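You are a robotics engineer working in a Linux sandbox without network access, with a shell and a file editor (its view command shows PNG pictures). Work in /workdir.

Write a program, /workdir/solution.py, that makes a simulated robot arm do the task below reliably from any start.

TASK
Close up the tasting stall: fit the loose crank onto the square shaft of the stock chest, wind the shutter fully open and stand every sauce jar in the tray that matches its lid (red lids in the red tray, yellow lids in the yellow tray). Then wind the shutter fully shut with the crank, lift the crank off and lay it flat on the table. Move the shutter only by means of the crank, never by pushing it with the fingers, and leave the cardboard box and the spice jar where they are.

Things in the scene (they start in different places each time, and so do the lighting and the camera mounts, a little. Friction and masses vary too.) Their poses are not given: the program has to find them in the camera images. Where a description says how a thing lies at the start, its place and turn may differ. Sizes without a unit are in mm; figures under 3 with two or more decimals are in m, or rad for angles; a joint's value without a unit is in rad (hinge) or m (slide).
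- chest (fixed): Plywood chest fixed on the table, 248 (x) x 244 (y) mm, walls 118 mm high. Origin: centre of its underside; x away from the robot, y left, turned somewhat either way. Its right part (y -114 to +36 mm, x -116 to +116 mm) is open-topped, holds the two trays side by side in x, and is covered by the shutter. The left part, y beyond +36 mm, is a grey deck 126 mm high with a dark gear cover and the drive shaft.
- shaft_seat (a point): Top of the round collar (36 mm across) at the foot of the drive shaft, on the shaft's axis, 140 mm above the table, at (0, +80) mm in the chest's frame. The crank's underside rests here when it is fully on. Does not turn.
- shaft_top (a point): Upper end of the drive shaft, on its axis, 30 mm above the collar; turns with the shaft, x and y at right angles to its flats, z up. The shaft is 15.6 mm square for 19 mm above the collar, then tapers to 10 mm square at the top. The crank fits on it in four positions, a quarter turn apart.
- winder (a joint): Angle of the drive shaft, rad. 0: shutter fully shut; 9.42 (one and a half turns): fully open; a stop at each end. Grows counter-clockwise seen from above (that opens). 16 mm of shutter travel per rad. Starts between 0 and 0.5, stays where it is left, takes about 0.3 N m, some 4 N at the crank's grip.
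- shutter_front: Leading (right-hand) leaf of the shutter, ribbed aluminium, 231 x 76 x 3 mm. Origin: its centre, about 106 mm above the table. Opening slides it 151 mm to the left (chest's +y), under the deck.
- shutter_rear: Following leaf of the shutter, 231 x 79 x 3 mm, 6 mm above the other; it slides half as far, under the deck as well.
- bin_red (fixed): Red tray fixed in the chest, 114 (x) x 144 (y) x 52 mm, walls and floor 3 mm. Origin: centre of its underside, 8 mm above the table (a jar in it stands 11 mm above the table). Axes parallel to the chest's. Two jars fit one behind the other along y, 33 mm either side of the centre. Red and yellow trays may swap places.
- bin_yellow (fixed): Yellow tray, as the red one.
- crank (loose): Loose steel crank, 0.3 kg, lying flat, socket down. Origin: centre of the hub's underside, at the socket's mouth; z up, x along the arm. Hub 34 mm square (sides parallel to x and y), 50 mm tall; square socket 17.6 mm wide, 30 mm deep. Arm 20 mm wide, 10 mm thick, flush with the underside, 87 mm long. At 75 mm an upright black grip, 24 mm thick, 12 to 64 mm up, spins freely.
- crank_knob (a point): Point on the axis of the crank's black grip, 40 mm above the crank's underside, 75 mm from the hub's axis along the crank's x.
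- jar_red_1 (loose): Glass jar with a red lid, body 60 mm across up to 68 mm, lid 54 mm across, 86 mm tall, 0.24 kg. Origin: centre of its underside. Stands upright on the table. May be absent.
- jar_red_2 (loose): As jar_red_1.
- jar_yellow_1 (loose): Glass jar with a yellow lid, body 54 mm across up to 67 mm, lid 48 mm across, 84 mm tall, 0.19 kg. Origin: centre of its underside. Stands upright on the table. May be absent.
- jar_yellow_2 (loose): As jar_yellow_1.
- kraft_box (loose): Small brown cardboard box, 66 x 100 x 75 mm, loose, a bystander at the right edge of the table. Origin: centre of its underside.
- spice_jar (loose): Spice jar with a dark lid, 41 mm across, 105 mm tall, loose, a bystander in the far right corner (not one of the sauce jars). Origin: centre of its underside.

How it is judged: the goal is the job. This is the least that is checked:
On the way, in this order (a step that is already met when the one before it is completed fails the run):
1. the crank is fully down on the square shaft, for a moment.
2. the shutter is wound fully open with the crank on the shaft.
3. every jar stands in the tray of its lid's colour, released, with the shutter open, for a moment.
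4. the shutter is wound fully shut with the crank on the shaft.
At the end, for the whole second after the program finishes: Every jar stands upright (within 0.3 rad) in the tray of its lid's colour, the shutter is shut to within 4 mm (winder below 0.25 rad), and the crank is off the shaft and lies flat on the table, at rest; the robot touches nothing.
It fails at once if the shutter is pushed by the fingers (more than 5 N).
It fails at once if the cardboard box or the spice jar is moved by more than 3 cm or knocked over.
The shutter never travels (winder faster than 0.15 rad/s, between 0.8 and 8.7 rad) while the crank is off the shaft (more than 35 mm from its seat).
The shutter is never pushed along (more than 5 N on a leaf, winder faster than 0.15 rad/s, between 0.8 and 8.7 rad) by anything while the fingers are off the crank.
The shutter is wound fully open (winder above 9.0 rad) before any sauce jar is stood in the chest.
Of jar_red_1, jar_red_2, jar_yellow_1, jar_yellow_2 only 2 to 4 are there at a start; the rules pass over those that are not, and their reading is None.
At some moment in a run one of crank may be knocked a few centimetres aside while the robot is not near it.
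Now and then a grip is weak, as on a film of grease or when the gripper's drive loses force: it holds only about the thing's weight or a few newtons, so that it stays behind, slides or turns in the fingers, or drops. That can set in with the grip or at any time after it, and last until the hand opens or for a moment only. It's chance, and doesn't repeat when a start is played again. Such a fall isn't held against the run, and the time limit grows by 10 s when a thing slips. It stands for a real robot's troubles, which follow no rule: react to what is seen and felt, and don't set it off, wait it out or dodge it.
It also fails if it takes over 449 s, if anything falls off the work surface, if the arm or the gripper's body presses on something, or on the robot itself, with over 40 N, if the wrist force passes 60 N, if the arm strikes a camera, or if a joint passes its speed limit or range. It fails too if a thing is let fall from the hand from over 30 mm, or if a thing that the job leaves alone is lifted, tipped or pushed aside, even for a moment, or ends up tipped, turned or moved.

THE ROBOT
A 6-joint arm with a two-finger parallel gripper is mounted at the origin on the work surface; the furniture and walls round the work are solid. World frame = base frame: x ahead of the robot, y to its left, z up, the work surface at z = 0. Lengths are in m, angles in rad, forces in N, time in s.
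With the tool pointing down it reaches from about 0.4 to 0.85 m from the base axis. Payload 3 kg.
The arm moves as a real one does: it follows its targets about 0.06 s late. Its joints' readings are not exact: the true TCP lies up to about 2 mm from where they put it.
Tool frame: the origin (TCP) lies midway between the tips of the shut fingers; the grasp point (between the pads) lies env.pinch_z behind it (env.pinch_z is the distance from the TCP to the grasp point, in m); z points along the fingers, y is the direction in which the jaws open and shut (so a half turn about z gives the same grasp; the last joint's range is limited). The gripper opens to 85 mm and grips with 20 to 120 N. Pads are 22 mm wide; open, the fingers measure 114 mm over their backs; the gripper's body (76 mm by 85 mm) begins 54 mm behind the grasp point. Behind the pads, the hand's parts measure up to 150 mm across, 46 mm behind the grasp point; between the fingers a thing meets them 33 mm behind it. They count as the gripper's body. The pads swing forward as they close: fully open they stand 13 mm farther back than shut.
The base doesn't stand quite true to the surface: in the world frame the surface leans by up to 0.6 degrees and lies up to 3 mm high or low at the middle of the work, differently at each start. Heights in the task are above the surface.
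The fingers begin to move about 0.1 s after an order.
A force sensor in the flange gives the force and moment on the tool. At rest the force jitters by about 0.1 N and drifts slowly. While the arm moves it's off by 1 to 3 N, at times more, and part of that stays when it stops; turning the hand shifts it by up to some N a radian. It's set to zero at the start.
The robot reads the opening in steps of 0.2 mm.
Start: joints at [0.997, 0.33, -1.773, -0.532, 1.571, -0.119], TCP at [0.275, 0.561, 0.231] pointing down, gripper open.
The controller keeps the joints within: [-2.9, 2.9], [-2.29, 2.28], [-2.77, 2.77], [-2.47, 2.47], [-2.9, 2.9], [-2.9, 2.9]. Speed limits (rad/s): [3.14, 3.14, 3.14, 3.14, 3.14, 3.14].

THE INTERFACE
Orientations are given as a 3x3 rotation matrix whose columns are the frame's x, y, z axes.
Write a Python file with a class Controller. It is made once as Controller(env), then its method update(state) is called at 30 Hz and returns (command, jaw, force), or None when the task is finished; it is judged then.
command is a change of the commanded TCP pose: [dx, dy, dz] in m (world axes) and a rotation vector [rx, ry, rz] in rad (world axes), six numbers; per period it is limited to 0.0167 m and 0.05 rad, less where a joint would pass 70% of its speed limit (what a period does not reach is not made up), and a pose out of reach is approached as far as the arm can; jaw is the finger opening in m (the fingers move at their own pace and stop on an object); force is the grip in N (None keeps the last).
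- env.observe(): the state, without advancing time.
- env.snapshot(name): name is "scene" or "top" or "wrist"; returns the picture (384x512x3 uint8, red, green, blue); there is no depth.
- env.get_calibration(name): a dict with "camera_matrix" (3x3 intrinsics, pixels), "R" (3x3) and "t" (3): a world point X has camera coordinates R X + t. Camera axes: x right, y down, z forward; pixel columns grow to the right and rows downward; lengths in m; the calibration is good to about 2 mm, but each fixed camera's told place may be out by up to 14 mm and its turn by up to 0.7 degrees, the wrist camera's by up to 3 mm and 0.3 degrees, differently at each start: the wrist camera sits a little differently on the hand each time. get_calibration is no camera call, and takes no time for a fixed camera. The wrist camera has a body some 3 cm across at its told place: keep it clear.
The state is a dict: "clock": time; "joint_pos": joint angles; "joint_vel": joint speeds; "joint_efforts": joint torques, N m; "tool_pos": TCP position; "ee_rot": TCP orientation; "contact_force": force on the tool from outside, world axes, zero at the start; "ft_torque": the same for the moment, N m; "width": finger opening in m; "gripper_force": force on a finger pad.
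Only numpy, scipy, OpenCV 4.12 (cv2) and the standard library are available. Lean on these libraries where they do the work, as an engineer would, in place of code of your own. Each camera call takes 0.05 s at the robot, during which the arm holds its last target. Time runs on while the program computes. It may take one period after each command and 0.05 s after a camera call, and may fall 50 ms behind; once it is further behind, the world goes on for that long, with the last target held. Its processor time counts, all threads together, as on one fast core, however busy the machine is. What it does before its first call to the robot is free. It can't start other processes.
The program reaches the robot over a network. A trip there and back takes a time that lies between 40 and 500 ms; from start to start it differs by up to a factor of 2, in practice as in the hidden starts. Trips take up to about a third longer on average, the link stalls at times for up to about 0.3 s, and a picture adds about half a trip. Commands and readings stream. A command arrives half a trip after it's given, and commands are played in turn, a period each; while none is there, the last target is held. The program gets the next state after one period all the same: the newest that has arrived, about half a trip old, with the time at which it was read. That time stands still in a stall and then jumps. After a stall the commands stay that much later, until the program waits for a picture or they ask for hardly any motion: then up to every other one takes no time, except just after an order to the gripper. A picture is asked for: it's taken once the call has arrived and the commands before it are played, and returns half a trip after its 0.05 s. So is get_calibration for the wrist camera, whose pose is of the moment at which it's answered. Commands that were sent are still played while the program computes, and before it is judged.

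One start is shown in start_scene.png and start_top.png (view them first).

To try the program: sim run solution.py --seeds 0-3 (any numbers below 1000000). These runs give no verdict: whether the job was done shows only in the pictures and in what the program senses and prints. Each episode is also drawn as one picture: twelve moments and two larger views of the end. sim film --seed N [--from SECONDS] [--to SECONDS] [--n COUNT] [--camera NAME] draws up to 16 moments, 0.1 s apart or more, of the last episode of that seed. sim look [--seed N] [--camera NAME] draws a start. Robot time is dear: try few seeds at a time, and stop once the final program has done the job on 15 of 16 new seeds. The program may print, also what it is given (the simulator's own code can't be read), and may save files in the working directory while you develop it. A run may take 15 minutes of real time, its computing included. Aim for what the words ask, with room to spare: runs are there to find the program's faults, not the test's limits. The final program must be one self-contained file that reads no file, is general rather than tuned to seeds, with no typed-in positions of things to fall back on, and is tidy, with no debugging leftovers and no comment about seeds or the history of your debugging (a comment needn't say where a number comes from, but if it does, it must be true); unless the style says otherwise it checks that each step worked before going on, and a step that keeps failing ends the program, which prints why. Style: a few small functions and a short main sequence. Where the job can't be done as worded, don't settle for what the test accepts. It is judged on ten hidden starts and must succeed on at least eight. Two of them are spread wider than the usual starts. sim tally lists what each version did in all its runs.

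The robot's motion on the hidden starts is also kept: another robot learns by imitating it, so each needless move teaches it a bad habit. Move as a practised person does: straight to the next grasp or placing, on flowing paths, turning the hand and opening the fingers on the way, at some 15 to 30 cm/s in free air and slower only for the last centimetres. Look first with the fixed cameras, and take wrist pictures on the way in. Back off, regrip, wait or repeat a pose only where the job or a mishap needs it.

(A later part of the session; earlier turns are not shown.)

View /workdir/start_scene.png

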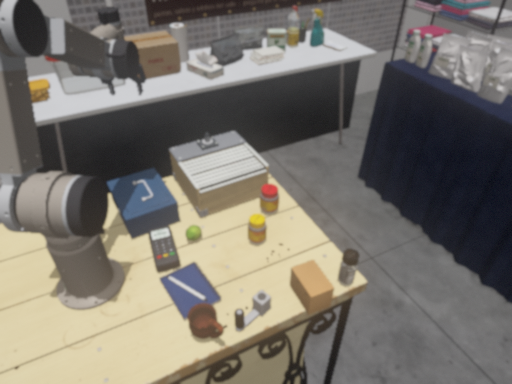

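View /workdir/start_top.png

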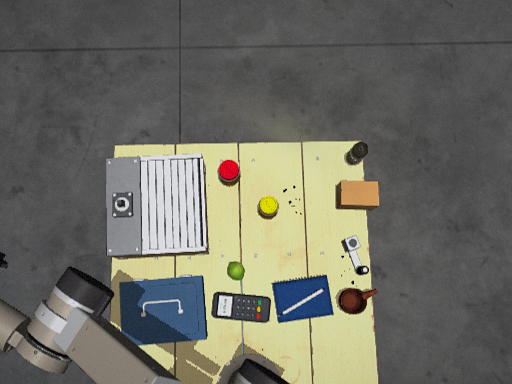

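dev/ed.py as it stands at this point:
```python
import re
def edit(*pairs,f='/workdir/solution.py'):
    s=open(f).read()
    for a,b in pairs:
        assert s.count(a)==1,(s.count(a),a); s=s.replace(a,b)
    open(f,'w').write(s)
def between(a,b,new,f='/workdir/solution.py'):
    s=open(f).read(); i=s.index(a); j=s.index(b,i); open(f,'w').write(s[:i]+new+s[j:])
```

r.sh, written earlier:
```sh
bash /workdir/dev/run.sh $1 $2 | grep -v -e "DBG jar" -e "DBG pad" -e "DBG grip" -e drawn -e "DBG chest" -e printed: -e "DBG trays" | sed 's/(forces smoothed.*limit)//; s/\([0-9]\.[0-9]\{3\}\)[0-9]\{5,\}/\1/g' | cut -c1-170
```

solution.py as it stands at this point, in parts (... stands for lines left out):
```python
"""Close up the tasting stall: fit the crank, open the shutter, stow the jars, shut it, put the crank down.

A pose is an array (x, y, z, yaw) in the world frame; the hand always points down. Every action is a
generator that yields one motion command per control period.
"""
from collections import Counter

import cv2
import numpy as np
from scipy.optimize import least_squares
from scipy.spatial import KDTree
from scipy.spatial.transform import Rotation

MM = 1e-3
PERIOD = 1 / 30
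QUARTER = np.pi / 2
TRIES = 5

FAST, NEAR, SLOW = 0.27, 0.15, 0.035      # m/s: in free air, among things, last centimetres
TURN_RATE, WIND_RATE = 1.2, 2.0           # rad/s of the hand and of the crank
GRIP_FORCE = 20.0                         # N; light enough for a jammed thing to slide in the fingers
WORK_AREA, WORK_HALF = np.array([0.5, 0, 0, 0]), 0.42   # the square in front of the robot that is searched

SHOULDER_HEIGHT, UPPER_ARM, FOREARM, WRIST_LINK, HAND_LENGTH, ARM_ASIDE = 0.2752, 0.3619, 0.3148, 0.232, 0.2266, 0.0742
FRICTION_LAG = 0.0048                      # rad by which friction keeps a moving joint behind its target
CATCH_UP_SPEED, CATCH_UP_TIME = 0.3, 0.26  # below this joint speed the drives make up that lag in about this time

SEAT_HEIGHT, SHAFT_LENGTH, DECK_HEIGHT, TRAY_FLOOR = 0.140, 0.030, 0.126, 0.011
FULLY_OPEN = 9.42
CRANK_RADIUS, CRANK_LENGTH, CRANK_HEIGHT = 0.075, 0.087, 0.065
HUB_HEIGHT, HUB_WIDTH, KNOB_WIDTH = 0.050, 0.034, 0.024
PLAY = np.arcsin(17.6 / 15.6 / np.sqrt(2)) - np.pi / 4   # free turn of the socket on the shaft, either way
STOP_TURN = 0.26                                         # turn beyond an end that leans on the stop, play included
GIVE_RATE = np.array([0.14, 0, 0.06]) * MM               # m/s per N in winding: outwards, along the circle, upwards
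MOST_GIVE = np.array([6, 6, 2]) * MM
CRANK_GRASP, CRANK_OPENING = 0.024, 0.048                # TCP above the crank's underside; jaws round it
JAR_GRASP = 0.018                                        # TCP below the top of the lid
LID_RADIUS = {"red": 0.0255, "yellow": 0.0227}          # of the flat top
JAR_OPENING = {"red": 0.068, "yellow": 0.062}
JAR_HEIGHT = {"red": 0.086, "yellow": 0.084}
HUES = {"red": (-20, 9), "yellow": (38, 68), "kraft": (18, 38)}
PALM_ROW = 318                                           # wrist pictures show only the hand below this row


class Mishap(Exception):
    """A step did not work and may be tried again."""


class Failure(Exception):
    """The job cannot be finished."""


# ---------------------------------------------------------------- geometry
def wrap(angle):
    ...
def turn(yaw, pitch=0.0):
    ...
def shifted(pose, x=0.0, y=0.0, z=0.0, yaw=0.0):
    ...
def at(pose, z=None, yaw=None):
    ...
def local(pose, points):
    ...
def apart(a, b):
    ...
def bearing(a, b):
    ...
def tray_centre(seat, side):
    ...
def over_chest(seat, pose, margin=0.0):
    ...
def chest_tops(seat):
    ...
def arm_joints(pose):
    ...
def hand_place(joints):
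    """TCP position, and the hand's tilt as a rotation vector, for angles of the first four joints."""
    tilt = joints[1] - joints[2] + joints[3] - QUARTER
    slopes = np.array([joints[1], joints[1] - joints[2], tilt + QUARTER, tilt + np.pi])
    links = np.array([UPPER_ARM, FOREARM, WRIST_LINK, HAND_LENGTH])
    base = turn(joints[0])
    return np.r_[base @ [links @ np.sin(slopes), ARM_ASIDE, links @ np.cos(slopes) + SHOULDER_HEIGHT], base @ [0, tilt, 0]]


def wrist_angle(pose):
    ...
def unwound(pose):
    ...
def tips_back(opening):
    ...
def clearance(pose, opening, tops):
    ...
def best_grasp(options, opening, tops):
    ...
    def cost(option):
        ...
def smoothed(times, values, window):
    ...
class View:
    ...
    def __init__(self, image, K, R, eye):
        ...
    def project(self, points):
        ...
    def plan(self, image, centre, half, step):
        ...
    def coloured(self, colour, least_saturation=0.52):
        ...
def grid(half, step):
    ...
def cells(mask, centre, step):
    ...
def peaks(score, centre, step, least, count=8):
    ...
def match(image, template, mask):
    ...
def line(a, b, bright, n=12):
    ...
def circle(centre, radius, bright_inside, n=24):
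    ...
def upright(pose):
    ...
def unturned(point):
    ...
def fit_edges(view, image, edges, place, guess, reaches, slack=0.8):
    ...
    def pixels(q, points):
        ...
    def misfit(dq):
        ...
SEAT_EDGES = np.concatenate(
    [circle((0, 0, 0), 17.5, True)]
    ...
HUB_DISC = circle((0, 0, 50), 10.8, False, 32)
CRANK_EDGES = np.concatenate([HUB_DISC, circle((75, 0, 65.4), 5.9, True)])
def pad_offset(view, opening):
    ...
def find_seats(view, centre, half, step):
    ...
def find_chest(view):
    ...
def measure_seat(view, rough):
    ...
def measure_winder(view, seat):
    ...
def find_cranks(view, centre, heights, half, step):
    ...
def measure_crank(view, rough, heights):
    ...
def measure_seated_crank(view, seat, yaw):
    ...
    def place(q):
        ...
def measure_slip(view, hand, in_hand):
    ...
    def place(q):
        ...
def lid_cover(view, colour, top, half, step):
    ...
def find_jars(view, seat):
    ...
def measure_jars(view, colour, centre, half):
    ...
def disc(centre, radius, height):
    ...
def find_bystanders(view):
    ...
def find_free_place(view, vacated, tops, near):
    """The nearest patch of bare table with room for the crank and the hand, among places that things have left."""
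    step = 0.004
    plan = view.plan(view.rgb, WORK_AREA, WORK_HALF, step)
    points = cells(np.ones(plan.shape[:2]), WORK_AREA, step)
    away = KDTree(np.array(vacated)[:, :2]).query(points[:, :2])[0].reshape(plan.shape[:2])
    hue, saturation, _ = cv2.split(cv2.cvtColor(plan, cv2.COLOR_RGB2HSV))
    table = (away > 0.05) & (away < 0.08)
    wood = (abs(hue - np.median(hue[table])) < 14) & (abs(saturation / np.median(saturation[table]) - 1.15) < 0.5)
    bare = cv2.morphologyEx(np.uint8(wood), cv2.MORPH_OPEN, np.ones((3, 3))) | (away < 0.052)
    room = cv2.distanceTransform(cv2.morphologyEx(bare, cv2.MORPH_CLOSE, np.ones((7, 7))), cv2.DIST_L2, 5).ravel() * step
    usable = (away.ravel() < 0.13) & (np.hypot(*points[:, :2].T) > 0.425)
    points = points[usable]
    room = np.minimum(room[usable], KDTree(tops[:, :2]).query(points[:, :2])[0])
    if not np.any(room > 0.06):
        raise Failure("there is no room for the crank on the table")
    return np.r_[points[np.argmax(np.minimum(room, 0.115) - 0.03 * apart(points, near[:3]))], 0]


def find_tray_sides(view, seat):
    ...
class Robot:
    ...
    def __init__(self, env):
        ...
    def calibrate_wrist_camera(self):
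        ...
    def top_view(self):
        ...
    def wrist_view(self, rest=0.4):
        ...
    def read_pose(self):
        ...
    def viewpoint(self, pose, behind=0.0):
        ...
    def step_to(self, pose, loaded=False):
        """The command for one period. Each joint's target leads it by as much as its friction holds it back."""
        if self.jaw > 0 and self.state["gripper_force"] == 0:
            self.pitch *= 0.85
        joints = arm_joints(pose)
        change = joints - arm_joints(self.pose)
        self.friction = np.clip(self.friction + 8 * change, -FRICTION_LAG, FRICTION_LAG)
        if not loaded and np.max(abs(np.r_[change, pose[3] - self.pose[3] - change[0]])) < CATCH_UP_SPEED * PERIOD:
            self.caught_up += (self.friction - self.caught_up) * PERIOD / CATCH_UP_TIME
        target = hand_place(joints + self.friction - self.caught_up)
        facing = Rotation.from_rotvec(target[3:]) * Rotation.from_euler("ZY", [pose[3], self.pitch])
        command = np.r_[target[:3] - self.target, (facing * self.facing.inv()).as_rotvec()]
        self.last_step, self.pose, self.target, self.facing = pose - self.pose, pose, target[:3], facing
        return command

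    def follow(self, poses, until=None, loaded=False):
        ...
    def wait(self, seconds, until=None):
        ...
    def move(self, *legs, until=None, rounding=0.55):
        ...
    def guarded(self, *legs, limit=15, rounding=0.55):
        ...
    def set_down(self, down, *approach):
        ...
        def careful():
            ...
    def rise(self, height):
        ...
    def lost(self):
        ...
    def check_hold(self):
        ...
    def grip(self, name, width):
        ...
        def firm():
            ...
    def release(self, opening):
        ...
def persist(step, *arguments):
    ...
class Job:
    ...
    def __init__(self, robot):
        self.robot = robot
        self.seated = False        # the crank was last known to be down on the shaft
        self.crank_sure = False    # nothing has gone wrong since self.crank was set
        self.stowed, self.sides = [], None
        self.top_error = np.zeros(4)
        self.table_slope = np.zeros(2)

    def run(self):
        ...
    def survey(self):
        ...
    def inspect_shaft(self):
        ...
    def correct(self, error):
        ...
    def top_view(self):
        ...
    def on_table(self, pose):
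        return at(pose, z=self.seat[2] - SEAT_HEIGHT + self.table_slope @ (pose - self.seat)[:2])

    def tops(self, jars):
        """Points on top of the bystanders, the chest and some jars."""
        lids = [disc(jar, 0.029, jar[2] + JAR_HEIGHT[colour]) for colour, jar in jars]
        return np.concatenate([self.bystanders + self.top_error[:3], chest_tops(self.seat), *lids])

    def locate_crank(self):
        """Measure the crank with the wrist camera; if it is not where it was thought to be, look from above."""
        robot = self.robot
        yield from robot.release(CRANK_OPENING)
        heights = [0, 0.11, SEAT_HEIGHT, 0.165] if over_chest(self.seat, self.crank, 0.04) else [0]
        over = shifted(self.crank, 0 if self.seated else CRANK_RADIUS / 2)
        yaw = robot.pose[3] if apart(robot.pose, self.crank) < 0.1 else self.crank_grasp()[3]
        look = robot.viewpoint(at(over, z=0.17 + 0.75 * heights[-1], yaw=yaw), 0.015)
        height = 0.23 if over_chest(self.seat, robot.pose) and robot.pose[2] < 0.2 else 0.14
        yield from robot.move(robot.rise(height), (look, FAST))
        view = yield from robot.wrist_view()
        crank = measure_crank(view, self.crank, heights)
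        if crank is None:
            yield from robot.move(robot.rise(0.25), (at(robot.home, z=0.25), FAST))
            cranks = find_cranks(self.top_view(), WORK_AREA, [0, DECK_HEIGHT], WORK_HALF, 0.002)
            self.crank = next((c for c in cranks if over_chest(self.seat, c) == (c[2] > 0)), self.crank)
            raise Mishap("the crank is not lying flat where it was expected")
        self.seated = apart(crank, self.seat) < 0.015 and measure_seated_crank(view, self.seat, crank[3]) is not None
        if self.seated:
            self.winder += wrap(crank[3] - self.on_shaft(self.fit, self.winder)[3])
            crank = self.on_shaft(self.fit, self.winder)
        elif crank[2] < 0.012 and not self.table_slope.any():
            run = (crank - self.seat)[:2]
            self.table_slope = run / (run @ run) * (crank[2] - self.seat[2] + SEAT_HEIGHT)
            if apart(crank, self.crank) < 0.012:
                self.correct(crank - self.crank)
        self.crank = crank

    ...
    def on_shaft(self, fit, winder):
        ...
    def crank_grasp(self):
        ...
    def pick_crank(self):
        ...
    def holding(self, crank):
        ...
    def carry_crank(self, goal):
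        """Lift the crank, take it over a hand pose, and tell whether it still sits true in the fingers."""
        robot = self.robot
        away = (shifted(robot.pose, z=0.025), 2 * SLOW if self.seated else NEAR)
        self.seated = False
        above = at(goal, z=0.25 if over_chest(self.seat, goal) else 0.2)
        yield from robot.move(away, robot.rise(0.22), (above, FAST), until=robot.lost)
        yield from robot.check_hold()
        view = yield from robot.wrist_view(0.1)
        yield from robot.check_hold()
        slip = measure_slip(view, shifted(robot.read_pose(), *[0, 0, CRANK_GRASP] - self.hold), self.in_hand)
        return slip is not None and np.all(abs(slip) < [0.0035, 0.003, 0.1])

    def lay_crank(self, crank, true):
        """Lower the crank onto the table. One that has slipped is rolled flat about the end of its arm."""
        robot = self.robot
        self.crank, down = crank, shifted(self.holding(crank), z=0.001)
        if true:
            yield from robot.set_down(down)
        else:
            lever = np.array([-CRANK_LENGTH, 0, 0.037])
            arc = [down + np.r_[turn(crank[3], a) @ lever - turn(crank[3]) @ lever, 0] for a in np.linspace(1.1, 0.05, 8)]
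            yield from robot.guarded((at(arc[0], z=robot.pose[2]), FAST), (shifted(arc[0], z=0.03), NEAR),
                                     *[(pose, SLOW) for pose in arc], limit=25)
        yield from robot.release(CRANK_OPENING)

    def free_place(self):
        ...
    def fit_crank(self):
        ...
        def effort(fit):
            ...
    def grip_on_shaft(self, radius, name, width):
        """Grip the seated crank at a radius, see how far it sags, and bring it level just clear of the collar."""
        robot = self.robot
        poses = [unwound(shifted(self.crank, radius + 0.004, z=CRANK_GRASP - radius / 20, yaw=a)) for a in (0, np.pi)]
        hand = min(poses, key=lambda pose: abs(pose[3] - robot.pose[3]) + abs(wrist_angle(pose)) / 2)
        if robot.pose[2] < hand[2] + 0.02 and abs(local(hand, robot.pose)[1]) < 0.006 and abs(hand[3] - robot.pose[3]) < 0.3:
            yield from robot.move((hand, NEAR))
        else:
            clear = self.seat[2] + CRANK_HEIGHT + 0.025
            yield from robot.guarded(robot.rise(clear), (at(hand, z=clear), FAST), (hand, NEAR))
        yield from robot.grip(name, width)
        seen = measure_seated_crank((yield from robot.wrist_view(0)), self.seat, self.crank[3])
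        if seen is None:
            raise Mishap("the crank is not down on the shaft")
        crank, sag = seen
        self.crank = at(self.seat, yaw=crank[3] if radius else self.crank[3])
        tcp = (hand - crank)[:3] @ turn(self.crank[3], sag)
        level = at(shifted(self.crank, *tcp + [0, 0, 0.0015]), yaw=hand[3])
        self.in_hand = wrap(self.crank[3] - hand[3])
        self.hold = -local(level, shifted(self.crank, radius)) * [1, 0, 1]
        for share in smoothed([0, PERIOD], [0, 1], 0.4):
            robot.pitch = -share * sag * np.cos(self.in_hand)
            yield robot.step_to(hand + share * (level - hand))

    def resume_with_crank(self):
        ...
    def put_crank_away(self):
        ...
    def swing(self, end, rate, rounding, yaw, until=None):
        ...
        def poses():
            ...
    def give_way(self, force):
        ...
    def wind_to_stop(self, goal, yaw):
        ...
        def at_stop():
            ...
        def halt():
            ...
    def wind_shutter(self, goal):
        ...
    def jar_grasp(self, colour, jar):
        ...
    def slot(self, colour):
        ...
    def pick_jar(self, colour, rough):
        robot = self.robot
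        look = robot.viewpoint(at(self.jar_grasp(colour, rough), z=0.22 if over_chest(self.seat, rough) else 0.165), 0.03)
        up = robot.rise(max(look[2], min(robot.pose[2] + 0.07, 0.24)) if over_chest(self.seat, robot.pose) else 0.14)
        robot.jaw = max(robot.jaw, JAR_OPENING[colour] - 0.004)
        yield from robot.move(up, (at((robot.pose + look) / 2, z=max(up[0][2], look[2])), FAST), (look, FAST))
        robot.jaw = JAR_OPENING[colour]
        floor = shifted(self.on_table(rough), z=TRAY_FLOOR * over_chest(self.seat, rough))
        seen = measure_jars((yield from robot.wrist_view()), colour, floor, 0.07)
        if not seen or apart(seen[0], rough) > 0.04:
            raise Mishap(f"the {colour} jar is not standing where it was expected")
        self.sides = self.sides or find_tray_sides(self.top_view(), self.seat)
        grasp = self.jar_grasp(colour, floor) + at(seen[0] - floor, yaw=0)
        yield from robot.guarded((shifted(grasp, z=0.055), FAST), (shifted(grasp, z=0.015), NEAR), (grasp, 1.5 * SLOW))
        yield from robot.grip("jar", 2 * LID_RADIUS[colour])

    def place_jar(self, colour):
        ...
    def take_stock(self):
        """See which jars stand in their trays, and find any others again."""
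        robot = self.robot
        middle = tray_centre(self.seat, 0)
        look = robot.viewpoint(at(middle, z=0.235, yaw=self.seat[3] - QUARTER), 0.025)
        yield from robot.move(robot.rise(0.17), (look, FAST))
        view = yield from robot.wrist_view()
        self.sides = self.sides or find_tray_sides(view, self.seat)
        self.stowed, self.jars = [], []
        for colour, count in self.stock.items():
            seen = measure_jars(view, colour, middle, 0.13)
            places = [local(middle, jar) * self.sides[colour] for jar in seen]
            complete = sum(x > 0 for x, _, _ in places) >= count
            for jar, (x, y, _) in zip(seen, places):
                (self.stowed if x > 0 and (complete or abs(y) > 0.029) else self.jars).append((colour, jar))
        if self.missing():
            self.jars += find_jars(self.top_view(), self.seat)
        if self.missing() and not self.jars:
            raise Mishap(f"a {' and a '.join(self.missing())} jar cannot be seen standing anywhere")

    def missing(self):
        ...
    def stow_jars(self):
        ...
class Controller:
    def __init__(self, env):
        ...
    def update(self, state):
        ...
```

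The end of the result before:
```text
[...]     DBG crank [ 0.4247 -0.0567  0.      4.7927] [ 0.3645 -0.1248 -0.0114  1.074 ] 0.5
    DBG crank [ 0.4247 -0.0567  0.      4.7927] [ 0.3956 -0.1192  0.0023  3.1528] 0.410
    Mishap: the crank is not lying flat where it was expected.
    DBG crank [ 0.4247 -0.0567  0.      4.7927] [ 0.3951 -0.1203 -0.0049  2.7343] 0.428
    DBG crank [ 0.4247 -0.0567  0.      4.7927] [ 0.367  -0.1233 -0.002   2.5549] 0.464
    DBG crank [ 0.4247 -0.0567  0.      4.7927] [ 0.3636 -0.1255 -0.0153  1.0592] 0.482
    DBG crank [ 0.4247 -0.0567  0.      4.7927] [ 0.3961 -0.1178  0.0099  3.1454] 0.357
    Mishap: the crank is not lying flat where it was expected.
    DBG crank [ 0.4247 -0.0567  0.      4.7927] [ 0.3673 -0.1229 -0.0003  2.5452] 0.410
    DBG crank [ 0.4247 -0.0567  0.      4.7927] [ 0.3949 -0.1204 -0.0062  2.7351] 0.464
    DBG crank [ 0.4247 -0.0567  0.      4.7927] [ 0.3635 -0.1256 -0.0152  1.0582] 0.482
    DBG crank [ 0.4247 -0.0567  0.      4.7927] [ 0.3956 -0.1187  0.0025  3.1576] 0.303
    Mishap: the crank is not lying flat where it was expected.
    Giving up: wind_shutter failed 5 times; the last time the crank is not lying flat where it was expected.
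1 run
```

```bash
cd /workdir && dev/x "
L,V=load(80255);dump(L,34.3,37,3); pics(80255); pics(637434,f='dev/m3.png')" | cut -c1-170; sim film --seed 19 --from 35.6 --to 36.8 --n 6; ls -t pics/*.png | head -3
```

```text
34.35 [528.6 346.9 166. ] [487.3 353.6 167. ] [ 2.8 -3.8 -1.6] [-0.35 -0.74 -0.04] 23.4 22 persist/wind_shutter/wind_to_stop/swing
34.46 [514.1 352.9 165.9] [486.4 353.5 167. ] [ 3.  -6.7 -2.8] [-0.92 -0.58 -0.03] 23.4 22 persist/wind_shutter/wind_to_stop/swing
34.56 [501.9 355.4 165.9] [486.3 353.5 167. ] [ 4.2 -8.6 -4.4] [-1.31 -0.65 -0.05] 23.4 22 persist/wind_shutter/wind_to_stop/swing
34.64 [493.9 355.9 165.9] [485.8 353.4 167. ] [ 2.9 -9.8 -5.7] [-1.47 -0.77 -0.05] 23.4 22 persist/wind_shutter/wind_to_stop/swing
34.76 [487.3 355.4 166.3] [485.1 353.3 166.9] [11.5 -9.8 -6.7] [-1.23 -2.36 -0.1 ] 23.4 22 persist/wind_shutter/wind_to_stop/swing
34.86 [485.  355.  166.8] [487.3 353.6 166.9] [16.  -7.4 -7.9] [-0.94 -3.21 -0.12] 23.4 22 persist/wind_shutter/wind_to_stop/swing
34.96 [484.3 354.9 166.9] [493.8 354.  166.9] [17.4 -7.3 -7.8] [-0.81 -3.46 -0.13] 23.4 22 persist/wind_shutter/wind_to_stop/swing
35.03 [484.2 354.8 167. ] [501.  353.8 166.9] [17.6 -6.8 -7.8] [-0.74 -3.54 -0.14] 23.4 22 persist/wind_shutter/wind_to_stop/swing
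35.13 [483.7 354.7 167. ] [505.2 353.3 166.9] [16.  -6.9 -6. ] [-0.8  -3.28 -0.12] 23.4 22 persist/wind_shutter/wind_to_stop/swing
35.26 [483.5 354.8 167. ] [505.7 353.3 166.9] [14.1 -8.  -6.6] [-1.08 -3.05 -0.12] 23.4 22 persist/wind_shutter/wind_to_stop/swing
35.36 [486.9 355.1 166.6] [505.7 353.3 166.9] [ 4.7 -2.9 -4.4] [-0.03 -0.98 -0.05] 23.4 22 persist/wind_shutter/release/wait
35.43 [491.1 355.5 166.1] [505.7 353.3 166.9] [ 0.1 -5.1 -3.7] [-0.33 -0.09 -0.02] 23.4 21 persist/wind_shutter/release/wait
35.56 [500.6 354.9 165.5] [505.7 353.3 166.9] [ 0.1 -1.3 -0.7] [ 0.06 -0.03 -0.01] 23.4 22 persist/wind_shutter/release/wait
35.64 [504.2 354.1 165.2] [505.7 353.3 166.9] [0.5 0.2 0.5] [ 0.41  0.03 -0.02] 23.4 22 persist/wind_shutter/release/wait
35.74 [505.3 354.  165.2] [505.7 353.3 166.9] [-0.4  2.3  2.5] [ 0.71  0.04 -0.  ] 23.4 22 persist/wind_shutter/release/wait
35.86 [505.5 353.5 165. ] [505.7 353.  166.9] [-0.6 -1.7 -0.7] [-0.03  0.    0.  ] 34.1 0 persist/stow_jars/pick_jar/move
35.96 [505.6 353.2 165. ] [506.2 350.  166.9] [-0.3 -1.5 -0.3] [-0.04 -0.   -0.01] 47.5 0 persist/stow_jars/pick_jar/move
36.05 [505.6 353.2 165. ] [507.6 339.7 166.9] [-0.3 -1.3 -0.5] [-0.04  0.   -0.01] 48.0 0 persist/stow_jars/pick_jar/move
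36.16 [505.6 353.2 165. ] [510.2 320.4 166.9] [-0.4 -1.3 -0.6] [-0.03  0.   -0.  ] 48.0 0 persist/stow_jars/pick_jar/move
36.25 [505.5 353.1 164.8] [513.7 295.3 166.9] [-1.7 -1.1 -0.3] [-0.05  0.05 -0.  ] 48.0 0 persist/stow_jars/pick_jar/move
picture: /workdir/pics/part_3_19.png
pics/part_3_19.png
pics/film_43_28.png
pics/film_42_19.png
```

```bash
cd /workdir && dev/x "
for f in sorted(glob.glob('dev/logs/*.pkl'),key=os.path.getmtime):
    L,V=load(f)
    if len(L)<600: continue
    out=[];i=0
    W=np.array([l[0]['width'] for l in L]);G=np.array([l[0]['gripper_force'] for l in L]);J=np.array([l[2] for l in L]);P=np.array([l[0]['tool_pos'] for l in L]);T=np.array([l[0]['clock'] for l in L])
    w=np.nonzero(J==0)[0];n=0
    for seg in np.split(w,np.nonzero(np.diff(w)>1)[0]+1):
        h=[i for i in seg if '/grip/' not in L[i][3]]
        if not h: continue
        n+=1;a=h[0];d=[i for i in h if W[i]<W[a]-.004];s=[i for i in h if abs(G[i]-G[a])>2.2]
        if d: out.append('LOST w%.0f dt %.1f dz %.0f dxy %.0f'%(W[a]*1e3,T[d[0]]-T[a],(P[d[0],2]-P[a,2])*1e3,apart(P[d[0]],P[a])*1e3))
        elif s and W[a]>.04 and s[0]<h[-1]-8: out.append('slid dt %.1f'%(T[s[0]]-T[a]))
    print(f[9:],n,out)
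"
```

View /workdir/dev/m3.png

```text
928373.pkl 6 ['slid dt 0.0', 'slid dt 0.0']
62315.pkl 6 []
6691.pkl 7 []
30985.pkl 6 ['slid dt 0.2']
791821.pkl 8 ['LOST w34 dt 2.1 dz 37 dxy 7']
562866.pkl 7 []
832373.pkl 8 ['slid dt 0.0']
140019.pkl 8 ['slid dt 0.2']
153103.pkl 9 ['LOST w52 dt 0.6 dz 15 dxy 0', 'slid dt 1.7']
400450.pkl 6 []
106830.pkl 9 ['LOST w34 dt 0.7 dz 33 dxy 1', 'LOST w34 dt 1.7 dz 32 dxy 5']
463486.pkl 9 ['LOST w52 dt 0.7 dz 20 dxy 0', 'slid dt 2.2']
587675.pkl 8 ['slid dt 0.5', 'slid dt 1.0']
487755.pkl 8 ['LOST w52 dt 0.8 dz 20 dxy 1', 'LOST w46 dt 0.8 dz 26 dxy 0']
80255.pkl 3 ['LOST w23 dt 4.4 dz 7 dxy 85']
637434.pkl 1 ['LOST w34 dt 1.4 dz 193 dxy 27']
```

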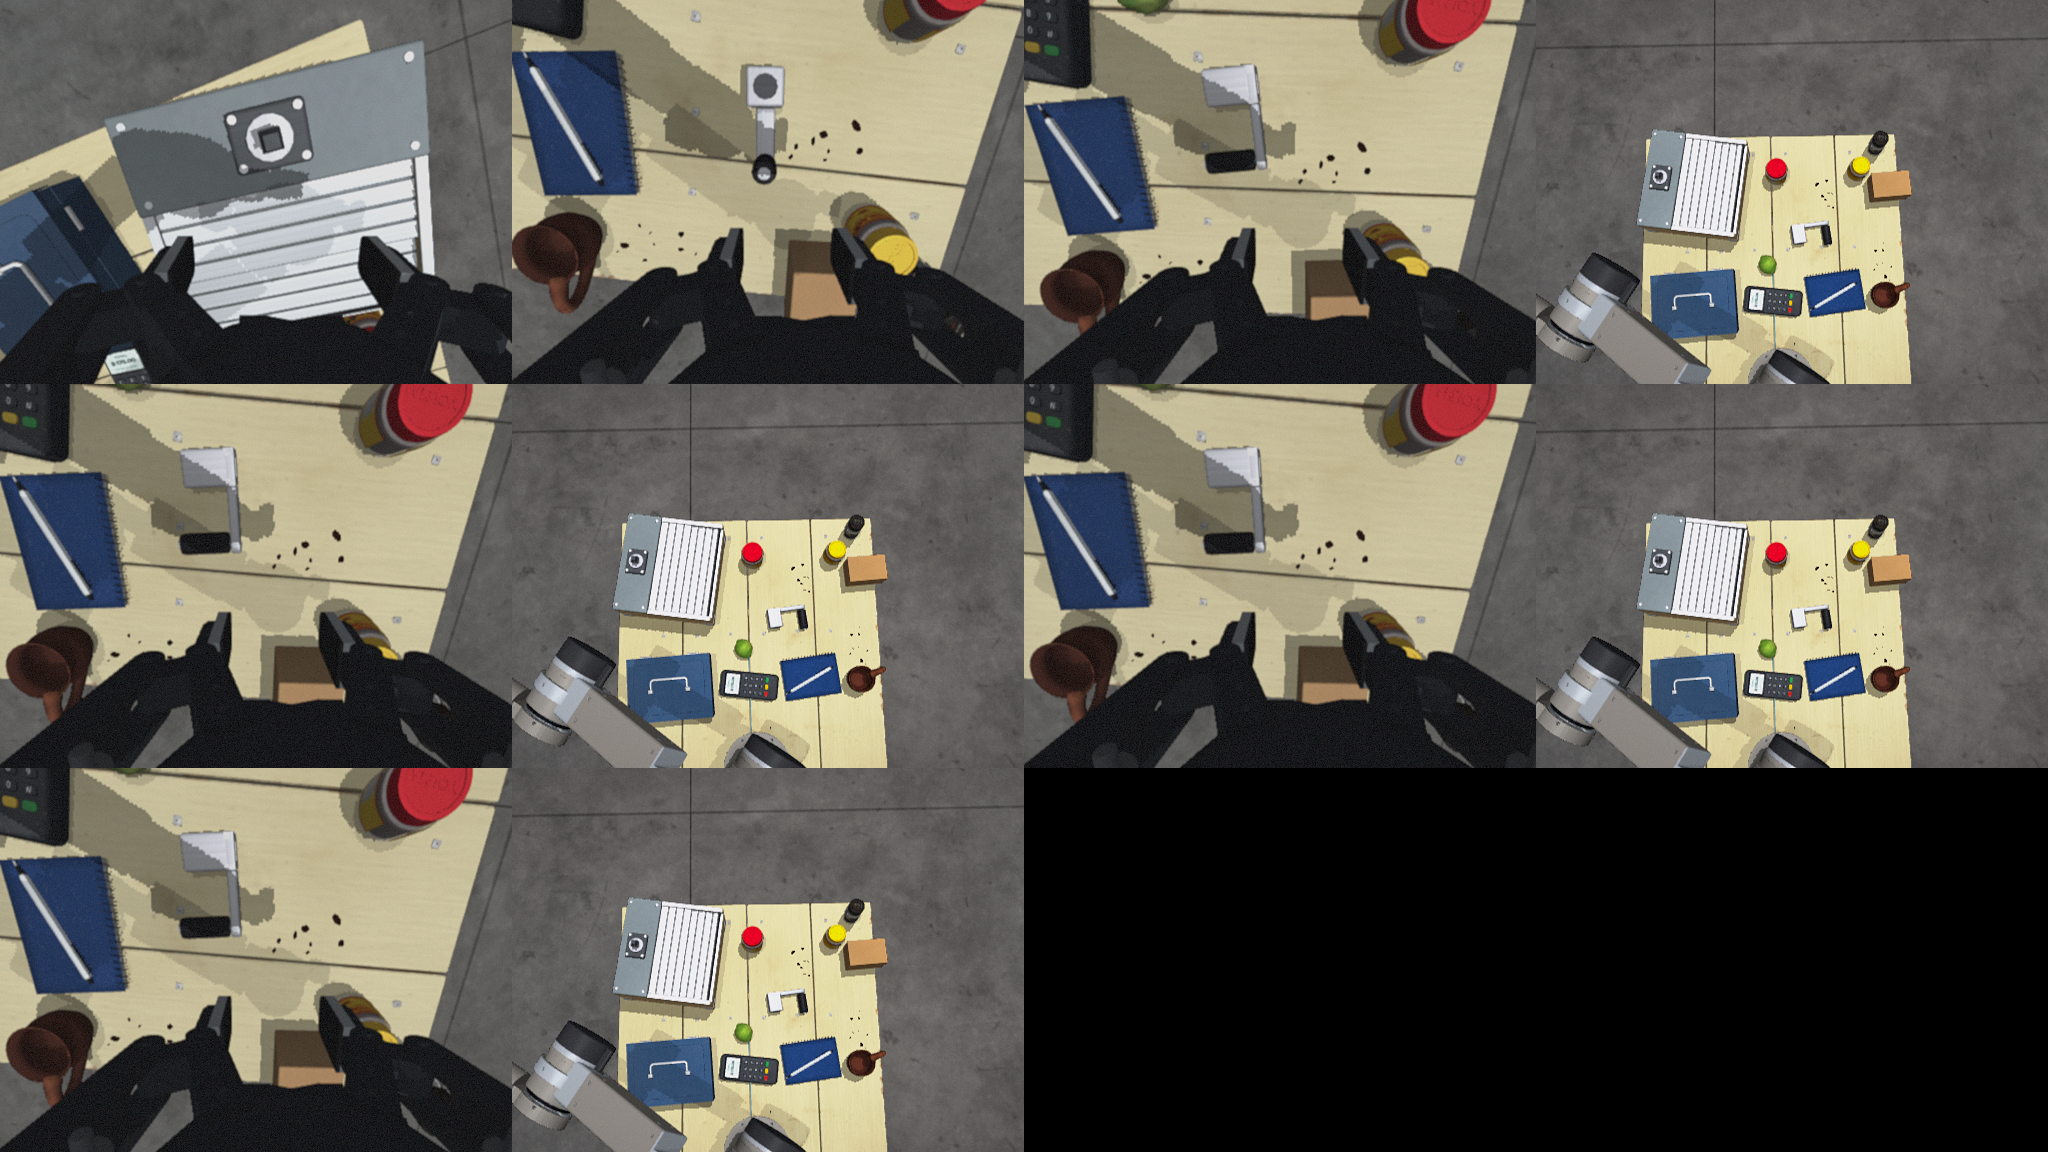

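```bash
cd /workdir && dev/x "
import re
txt=open('dev/all.txt').read()
for f in sorted(glob.glob('dev/logs/*.pkl'),key=os.path.getmtime):
    L,V=load(f);n=f[9:-4]
    w=[i for i,l in enumerate(L) if 'fit_crank/guarded' in l[3] or 'fit_crank/release' in l[3]]
    if not w: continue
    t=txt[txt.rindex('LOG '+n):];m=re.search('DBG held.*',t).group(0)
    F=np.array([(L[i][0]['contact_force']-L[w[0]][0]['contact_force'])@turn(L[i][1][3]) for i in w[25:-2]])
    print(n,m[9:70],'| peak',F[abs(F).argmax(0),[0,1,2]].round(0),'end',F[-3].round(0))
"
```

```text
Traceback (most recent call last):
  File "<string>", line 13, in <module>
    print(n,m[9:70],'| peak',F[abs(F).argmax(0),[0,1,2]].round(0),'end',F[-3].round(0))
                               ~~~~~~~~~~~~~^^^
ValueError: attempt to get argmax of an empty sequence
```

```bash
cd /workdir && dev/x "
import re
txt=open('dev/all.txt').read()
for f in sorted(glob.glob('dev/logs/*.pkl'),key=os.path.getmtime):
    L,V=load(f);n=f[9:-4]
    w=[i for i,l in enumerate(L) if 'fit_crank/guarded' in l[3] or 'fit_crank/release' in l[3]]
    if len(w)<40: continue
    t=txt[txt.rindex('LOG '+n):];m=re.search('DBG held.*',t).group(0)
    F=np.array([(L[i][0]['contact_force']-L[w[0]][0]['contact_force'])@turn(L[i][1][3]) for i in w[25:-2]])
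    print(n,m[9:70],'| peak',F[abs(F).argmax(0),[0,1,2]].round(0),'end',F[-3].round(0))
"
```

```text
62315 -3.141592653589793 [ 0.0001 -0.0002 -0.0012] 1.0 | peak [-8. -3. 12.] end [-8. -3. 12.]
6691 4.440892098500626e-16 [-0.0014 -0.0005  0.0117] 0.94642857142 | peak [-2. -4. -2.] end [-0. -3.  2.]
30985 0.0 [ 0.0017  0.0009 -0.0552] 0.6785714285714286 | peak [ 1. -2.  5.] end [ 1. -1.  4.]
791821 0.0 [-0.0016 -0.0006  0.0364] 1.0 | peak [ 5. -1. -2.] end [ 4. -1.  0.]
562866 -3.1415926535897913 [ 0.0002 -0.0016  0.0383] 1.0 | peak [ -3. -16.   9.] end [ -3. -16.   8.]
832373 0.0 [ 0.0002  0.0002 -0.0231] 0.8214285714285714 | peak [-2. -2.  3.] end [-2. -1.  2.]
140019 0.0 [-0.0015 -0.0006  0.042 ] 1.0 | peak [-3. -3.  4.] end [-2. -2.  3.]
153103 0.0 [-0.0016 -0.0003  0.0056] 1.0 | peak [ 6. -2. -2.] end [ 6. -0.  0.]
400450 -3.141592653589793 [-0.0014 -0.0002  0.0224] 1.0 | peak [-1.  2.  2.] end [0. 0. 1.]
106830 0.0 [-0.0008  0.0001 -0.0116] 0.8392857142857143 | peak [-2. -3.  2.] end [-0. -3.  1.]
463486 -1.5707963267948966 [-0.0004 -0.0008 -0.003 ] 1.0 | peak [ 1. -2.  3.] end [-0. -1.  2.]
587675 3.141592653589793 [-0.0025 -0.0014  0.0082] 1.0 | peak [ 5. -2.  2.] end [ 5. -1.  1.]
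487755 1.5707963267948966 [-0.0014 -0.0001  0.0026] 0.96875 | peak [-3.  1. -3.] end [-1.  0. -1.]
80255 -1.5707963267948966 [-0.0033 -0.0012  0.0062] 1.0 | peak [ 5. -2. -2.] end [ 4. -1.  1.]
```

```bash
cd /workdir && cat > dev/e9.py <<'EOF'
from ed import *
edit(
('''        height = 0.23 if over_chest(self.seat, robot.pose) and robot.pose[2] < 0.2 else 0.14
        yield from robot.move(robot.rise(height), (look, FAST))
''','''        yield from robot.move(self.way_up(), (look, FAST))
'''),
('''        look = robot.viewpoint(at(self.jar_grasp(colour, rough), z=0.22 if over_chest(self.seat, rough) else 0.165), 0.03)
        up = robot.rise(max(look[2], min(robot.pose[2] + 0.07, 0.24)) if over_chest(self.seat, robot.pose) else 0.14)
''','''        inside = over_chest(self.seat, rough)
        look, up = robot.viewpoint(at(self.jar_grasp(colour, rough), z=0.23 if inside else 0.165), 0.03), self.way_up()
'''),
('z=TRAY_FLOOR * over_chest(self.seat, rough))','z=TRAY_FLOOR * inside)'),
('robot.move(robot.rise(0.17), (look, FAST))','robot.move(self.way_up(), (at((robot.pose + look) / 2, z=look[2]), FAST), (look, FAST))'),
('''    def locate_crank(self):''','''    def way_up(self):
        """The first leg of a move with the hand empty: up and clear of the crank, the chest or the jars."""
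        pose = self.robot.pose
        if apart(pose, self.seat) < CRANK_LENGTH + 0.02 and pose[2] > DECK_HEIGHT:
            return self.robot.rise(self.seat[2] + CRANK_HEIGHT + 0.03)
        return self.robot.rise(0.17 if over_chest(self.seat, pose) else 0.14)

    def locate_crank(self):'''),
('''        return slip is not None and np.all(abs(slip) < [0.0035, 0.003, 0.1])
''','''        if slip is None or np.any(abs(slip) > [0.0045, 0.0035, 0.1]):
            return False
        self.hold[0] -= slip[0] / 2   # this picture and the one before the grasp are trusted alike
        return True
'''),
('A pose is an array (x, y, z, yaw) in the world frame; the hand always points down. Every action is a\ngenerator that yields one motion command per control period.',
 'A pose is an array (x, y, z, yaw) in the world frame; the hand points down, but for a slight pitch that\nlevels the crank on its shaft. Every action is a generator that yields one motion command per control\nperiod. The main sequence is Job.run.'),
('''        """The command for one period. Each joint's target leads it by as much as its friction holds it back."""
''','''        """The command for one period. Each joint's target leads it by as much as its friction holds it back.

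        At low speed the drives make up that lag themselves, unless the hand is loaded by a contact.
        """
'''),
('''        self.seated = False        # the crank was last known to be down on the shaft
        self.crank_sure = False    # nothing has gone wrong since self.crank was set
        self.stowed, self.sides = [], None
        self.top_error = np.zeros(4)
        self.table_slope = np.zeros(2)
''','''        self.top, self.top_error = None, np.zeros(4)   # the first top view, and how far out its places are
        self.table_slope = np.zeros(2)
        self.bystanders = None                         # points on top of the things to be left alone
        self.crank_patch, self.jar_patches = [], []    # where the crank and the jars lay at first
        self.seat = self.winder = None                 # the seat's pose with the chest's yaw; the shaft's angle
        self.crank = self.fit = None                   # the crank's pose; its quarter turns on the shaft, in rad
        self.seated = False                            # the crank was last known to be down on the shaft
        self.crank_sure = False                        # nothing has gone wrong since its pose was set
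        self.in_hand = self.hold = None                # its yaw in the hand; the TCP's offset from the held part
        self.give = np.zeros(3)                        # how far the hand has given way in winding
        self.jars, self.stowed = [], []                # (colour, foot) of the jars yet to move, and of the rest
        self.stock = self.sides = None                 # by colour: the number of jars; the side of the tray
'''),
('''    return np.r_[base @ [links @ np.sin(slopes), ARM_ASIDE, links @ np.cos(slopes) + SHOULDER_HEIGHT], base @ [0, tilt, 0]]
''','''    out, up = links @ np.sin(slopes), links @ np.cos(slopes) + SHOULDER_HEIGHT
    return np.r_[base @ [out, ARM_ASIDE, up], base @ [0, tilt, 0]]
'''),
('''    room = cv2.distanceTransform(cv2.morphologyEx(bare, cv2.MORPH_CLOSE, np.ones((7, 7))), cv2.DIST_L2, 5).ravel() * step
''','''    bare = cv2.morphologyEx(bare, cv2.MORPH_CLOSE, np.ones((7, 7)))
    room = cv2.distanceTransform(bare, cv2.DIST_L2, 5).ravel() * step
'''),
('''        if robot.pose[2] < hand[2] + 0.02 and abs(local(hand, robot.pose)[1]) < 0.006 and abs(hand[3] - robot.pose[3]) < 0.3:
''','''        _, aside, above = local(hand, robot.pose)
        if above < 0.02 and abs(aside) < 0.006 and abs(hand[3] - robot.pose[3]) < 0.3:   # already astride the crank
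'''),
('''        """Lower the crank onto the table. One that has slipped is rolled flat about the end of its arm."""''','''        """Lower the crank onto the table. One that has slipped is rolled flat about the end of its arm."""'''),
)
between('FAST, NEAR, SLOW =','\n\nclass Mishap','''FAST, NEAR, SLOW = 0.27, 0.15, 0.035                     # m/s: in free air, among things, last centimetres
TURN_RATE, WIND_RATE = 1.2, 2.0                          # rad/s of the hand and of the crank
GIVE_RATE = np.array([0.14, 0, 0.06]) * MM               # m/s per N in winding: outwards, along the circle, upwards
MOST_GIVE = np.array([6, 6, 2]) * MM
GRIP_FORCE = 20.0
WORK_AREA, WORK_HALF = np.array([0.5, 0, 0, 0]), 0.42    # the square in front of the robot that is searched

SHOULDER_HEIGHT, ARM_ASIDE = 0.2752, 0.0742
UPPER_ARM, FOREARM, WRIST_LINK, HAND_LENGTH = 0.3619, 0.3148, 0.232, 0.2266
FRICTION_LAG = 0.0048                                    # rad by which friction keeps a moving joint behind its target
CATCH_UP_SPEED, CATCH_UP_TIME = 0.3, 0.26                # below this joint speed that lag fades in about this time
PALM_ROW = 318                                           # wrist pictures show only the hand below this row

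SEAT_HEIGHT, SHAFT_LENGTH, DECK_HEIGHT, TRAY_FLOOR = 0.140, 0.030, 0.126, 0.011
FULLY_OPEN = 9.42
CRANK_RADIUS, CRANK_LENGTH, CRANK_HEIGHT = 0.075, 0.087, 0.065
HUB_HEIGHT, HUB_WIDTH, KNOB_WIDTH = 0.050, 0.034, 0.024
PLAY = np.arcsin(17.6 / 15.6 / np.sqrt(2)) - np.pi / 4   # free turn of the socket on the shaft, either way
STOP_TURN = 0.26                                         # turn beyond an end that leans on the stop, play included
CRANK_GRASP, CRANK_OPENING = 0.024, 0.048                # TCP above the crank's underside; jaws round it
JAR_GRASP = 0.018                                        # TCP below the top of the lid
LID_RADIUS = {"red": 0.0255, "yellow": 0.0227}           # of the flat top
JAR_OPENING = {"red": 0.068, "yellow": 0.062}
JAR_HEIGHT = {"red": 0.086, "yellow": 0.084}
HUES = {"red": (-20, 9), "yellow": (38, 68), "kraft": (18, 38)}
''')
EOF
dev/x "exec(open('dev/e9.py').read())"; cp solution.py dev/v3.py; awk 'length>120{print FILENAME":"NR}' solution.py; sed -i "s/if 20<s.n<32.*/pass/" dev/f2.py; bash dev/r.sh 19-19; bash dev/r.sh 28-28 dev/f2.py
```

```text
solution.py:750
solution.py:793
solution.py:801
solution.py:911
solution.py:944
solution.py:967
seed 19: ran (79.93 s, 0.41 s of it while the program computed)
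  peaks : {'wrist_N': 23.07, 'joint_speed': 0.44}
    LOG 80255
    DBG seat [ 0.502   0.292   0.14   -0.1305] [ 0.4937  0.2785  0.1405 -0.1368] 0.988
    DBG winder 0.300
    DBG crank [ 0.4457 -0.1795  0.     -0.1608] [ 0.4449 -0.1804 -0.0023 -0.1847] 0.946
    DBG clearance 0.022
    DBG held -1.570 [-0.0029 -0.0009  0.0135] 1.0
    DBG seated 56 0.010 [ 0.1247  0.0017 -0.0007 -0.0001] 1.0
    DBG stop True 0.293 0.237 26.725 [0.0005 0.0004 0.0017]
    The jar is not as it was in the fingers: setting it down by touch.
    DBG seated 56 -0.004 [ 0.0891  0.0009  0.0007 -0.0012] 1.0
    DBG stop True 0.286 0.245 67.4083 [0.0008 0.0012 0.0014]
    DBG seated 56 -0.004 [ 0.1501  0.     -0.0001 -0.0003] 1.0
    DBG held 0.0 [ 0.0005  0.001  -0.0143] 0.964
    DBG crank [ 0.46   -0.0012 -0.0012 -1.7076] [ 0.4601 -0.0024 -0.0005 -1.7104] 0.982
    The stall is closed up.
1 run
seed 28: ran (48.92 s, 0.5 s of it while the program computed)
  peaks : {'wrist_N': 26.13, 'joint_speed': 0.49}
    LOG 637434
    DBG seat [ 0.51    0.31    0.14   -0.1415] [ 0.5146  0.2925  0.1419 -0.1427] 0.988
    DBG winder 0.040
    DBG crank [ 0.4206 -0.0875  0.     -1.4631] [ 0.4178 -0.0838  0.0023 -1.4781] 1.0
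    DBG clearance 0.067
    DBG held -3.141 [-0.0024 -0.0019  0.0033] 0.96875
    DBG seated 56 -0.003 [ 0.0181  0.0025  0.0004 -0.    ] 1.0
    DBG stop True 0.263 0.214 22.3 [-0.0008 -0.0007  0.0003]
    Mishap: the jar slipped from the fingers.
    Mishap: the yellow jar is not standing where it was expected.
    Mishap: the yellow jar is not standing where it was expected.
    Mishap: the yellow jar is not standing where it was expected.
    Mishap: the yellow jar is not standing where it was expected.
    Giving up: stow_jars failed 5 times; the last time the yellow jar is not standing where it was expected.
1 run
```

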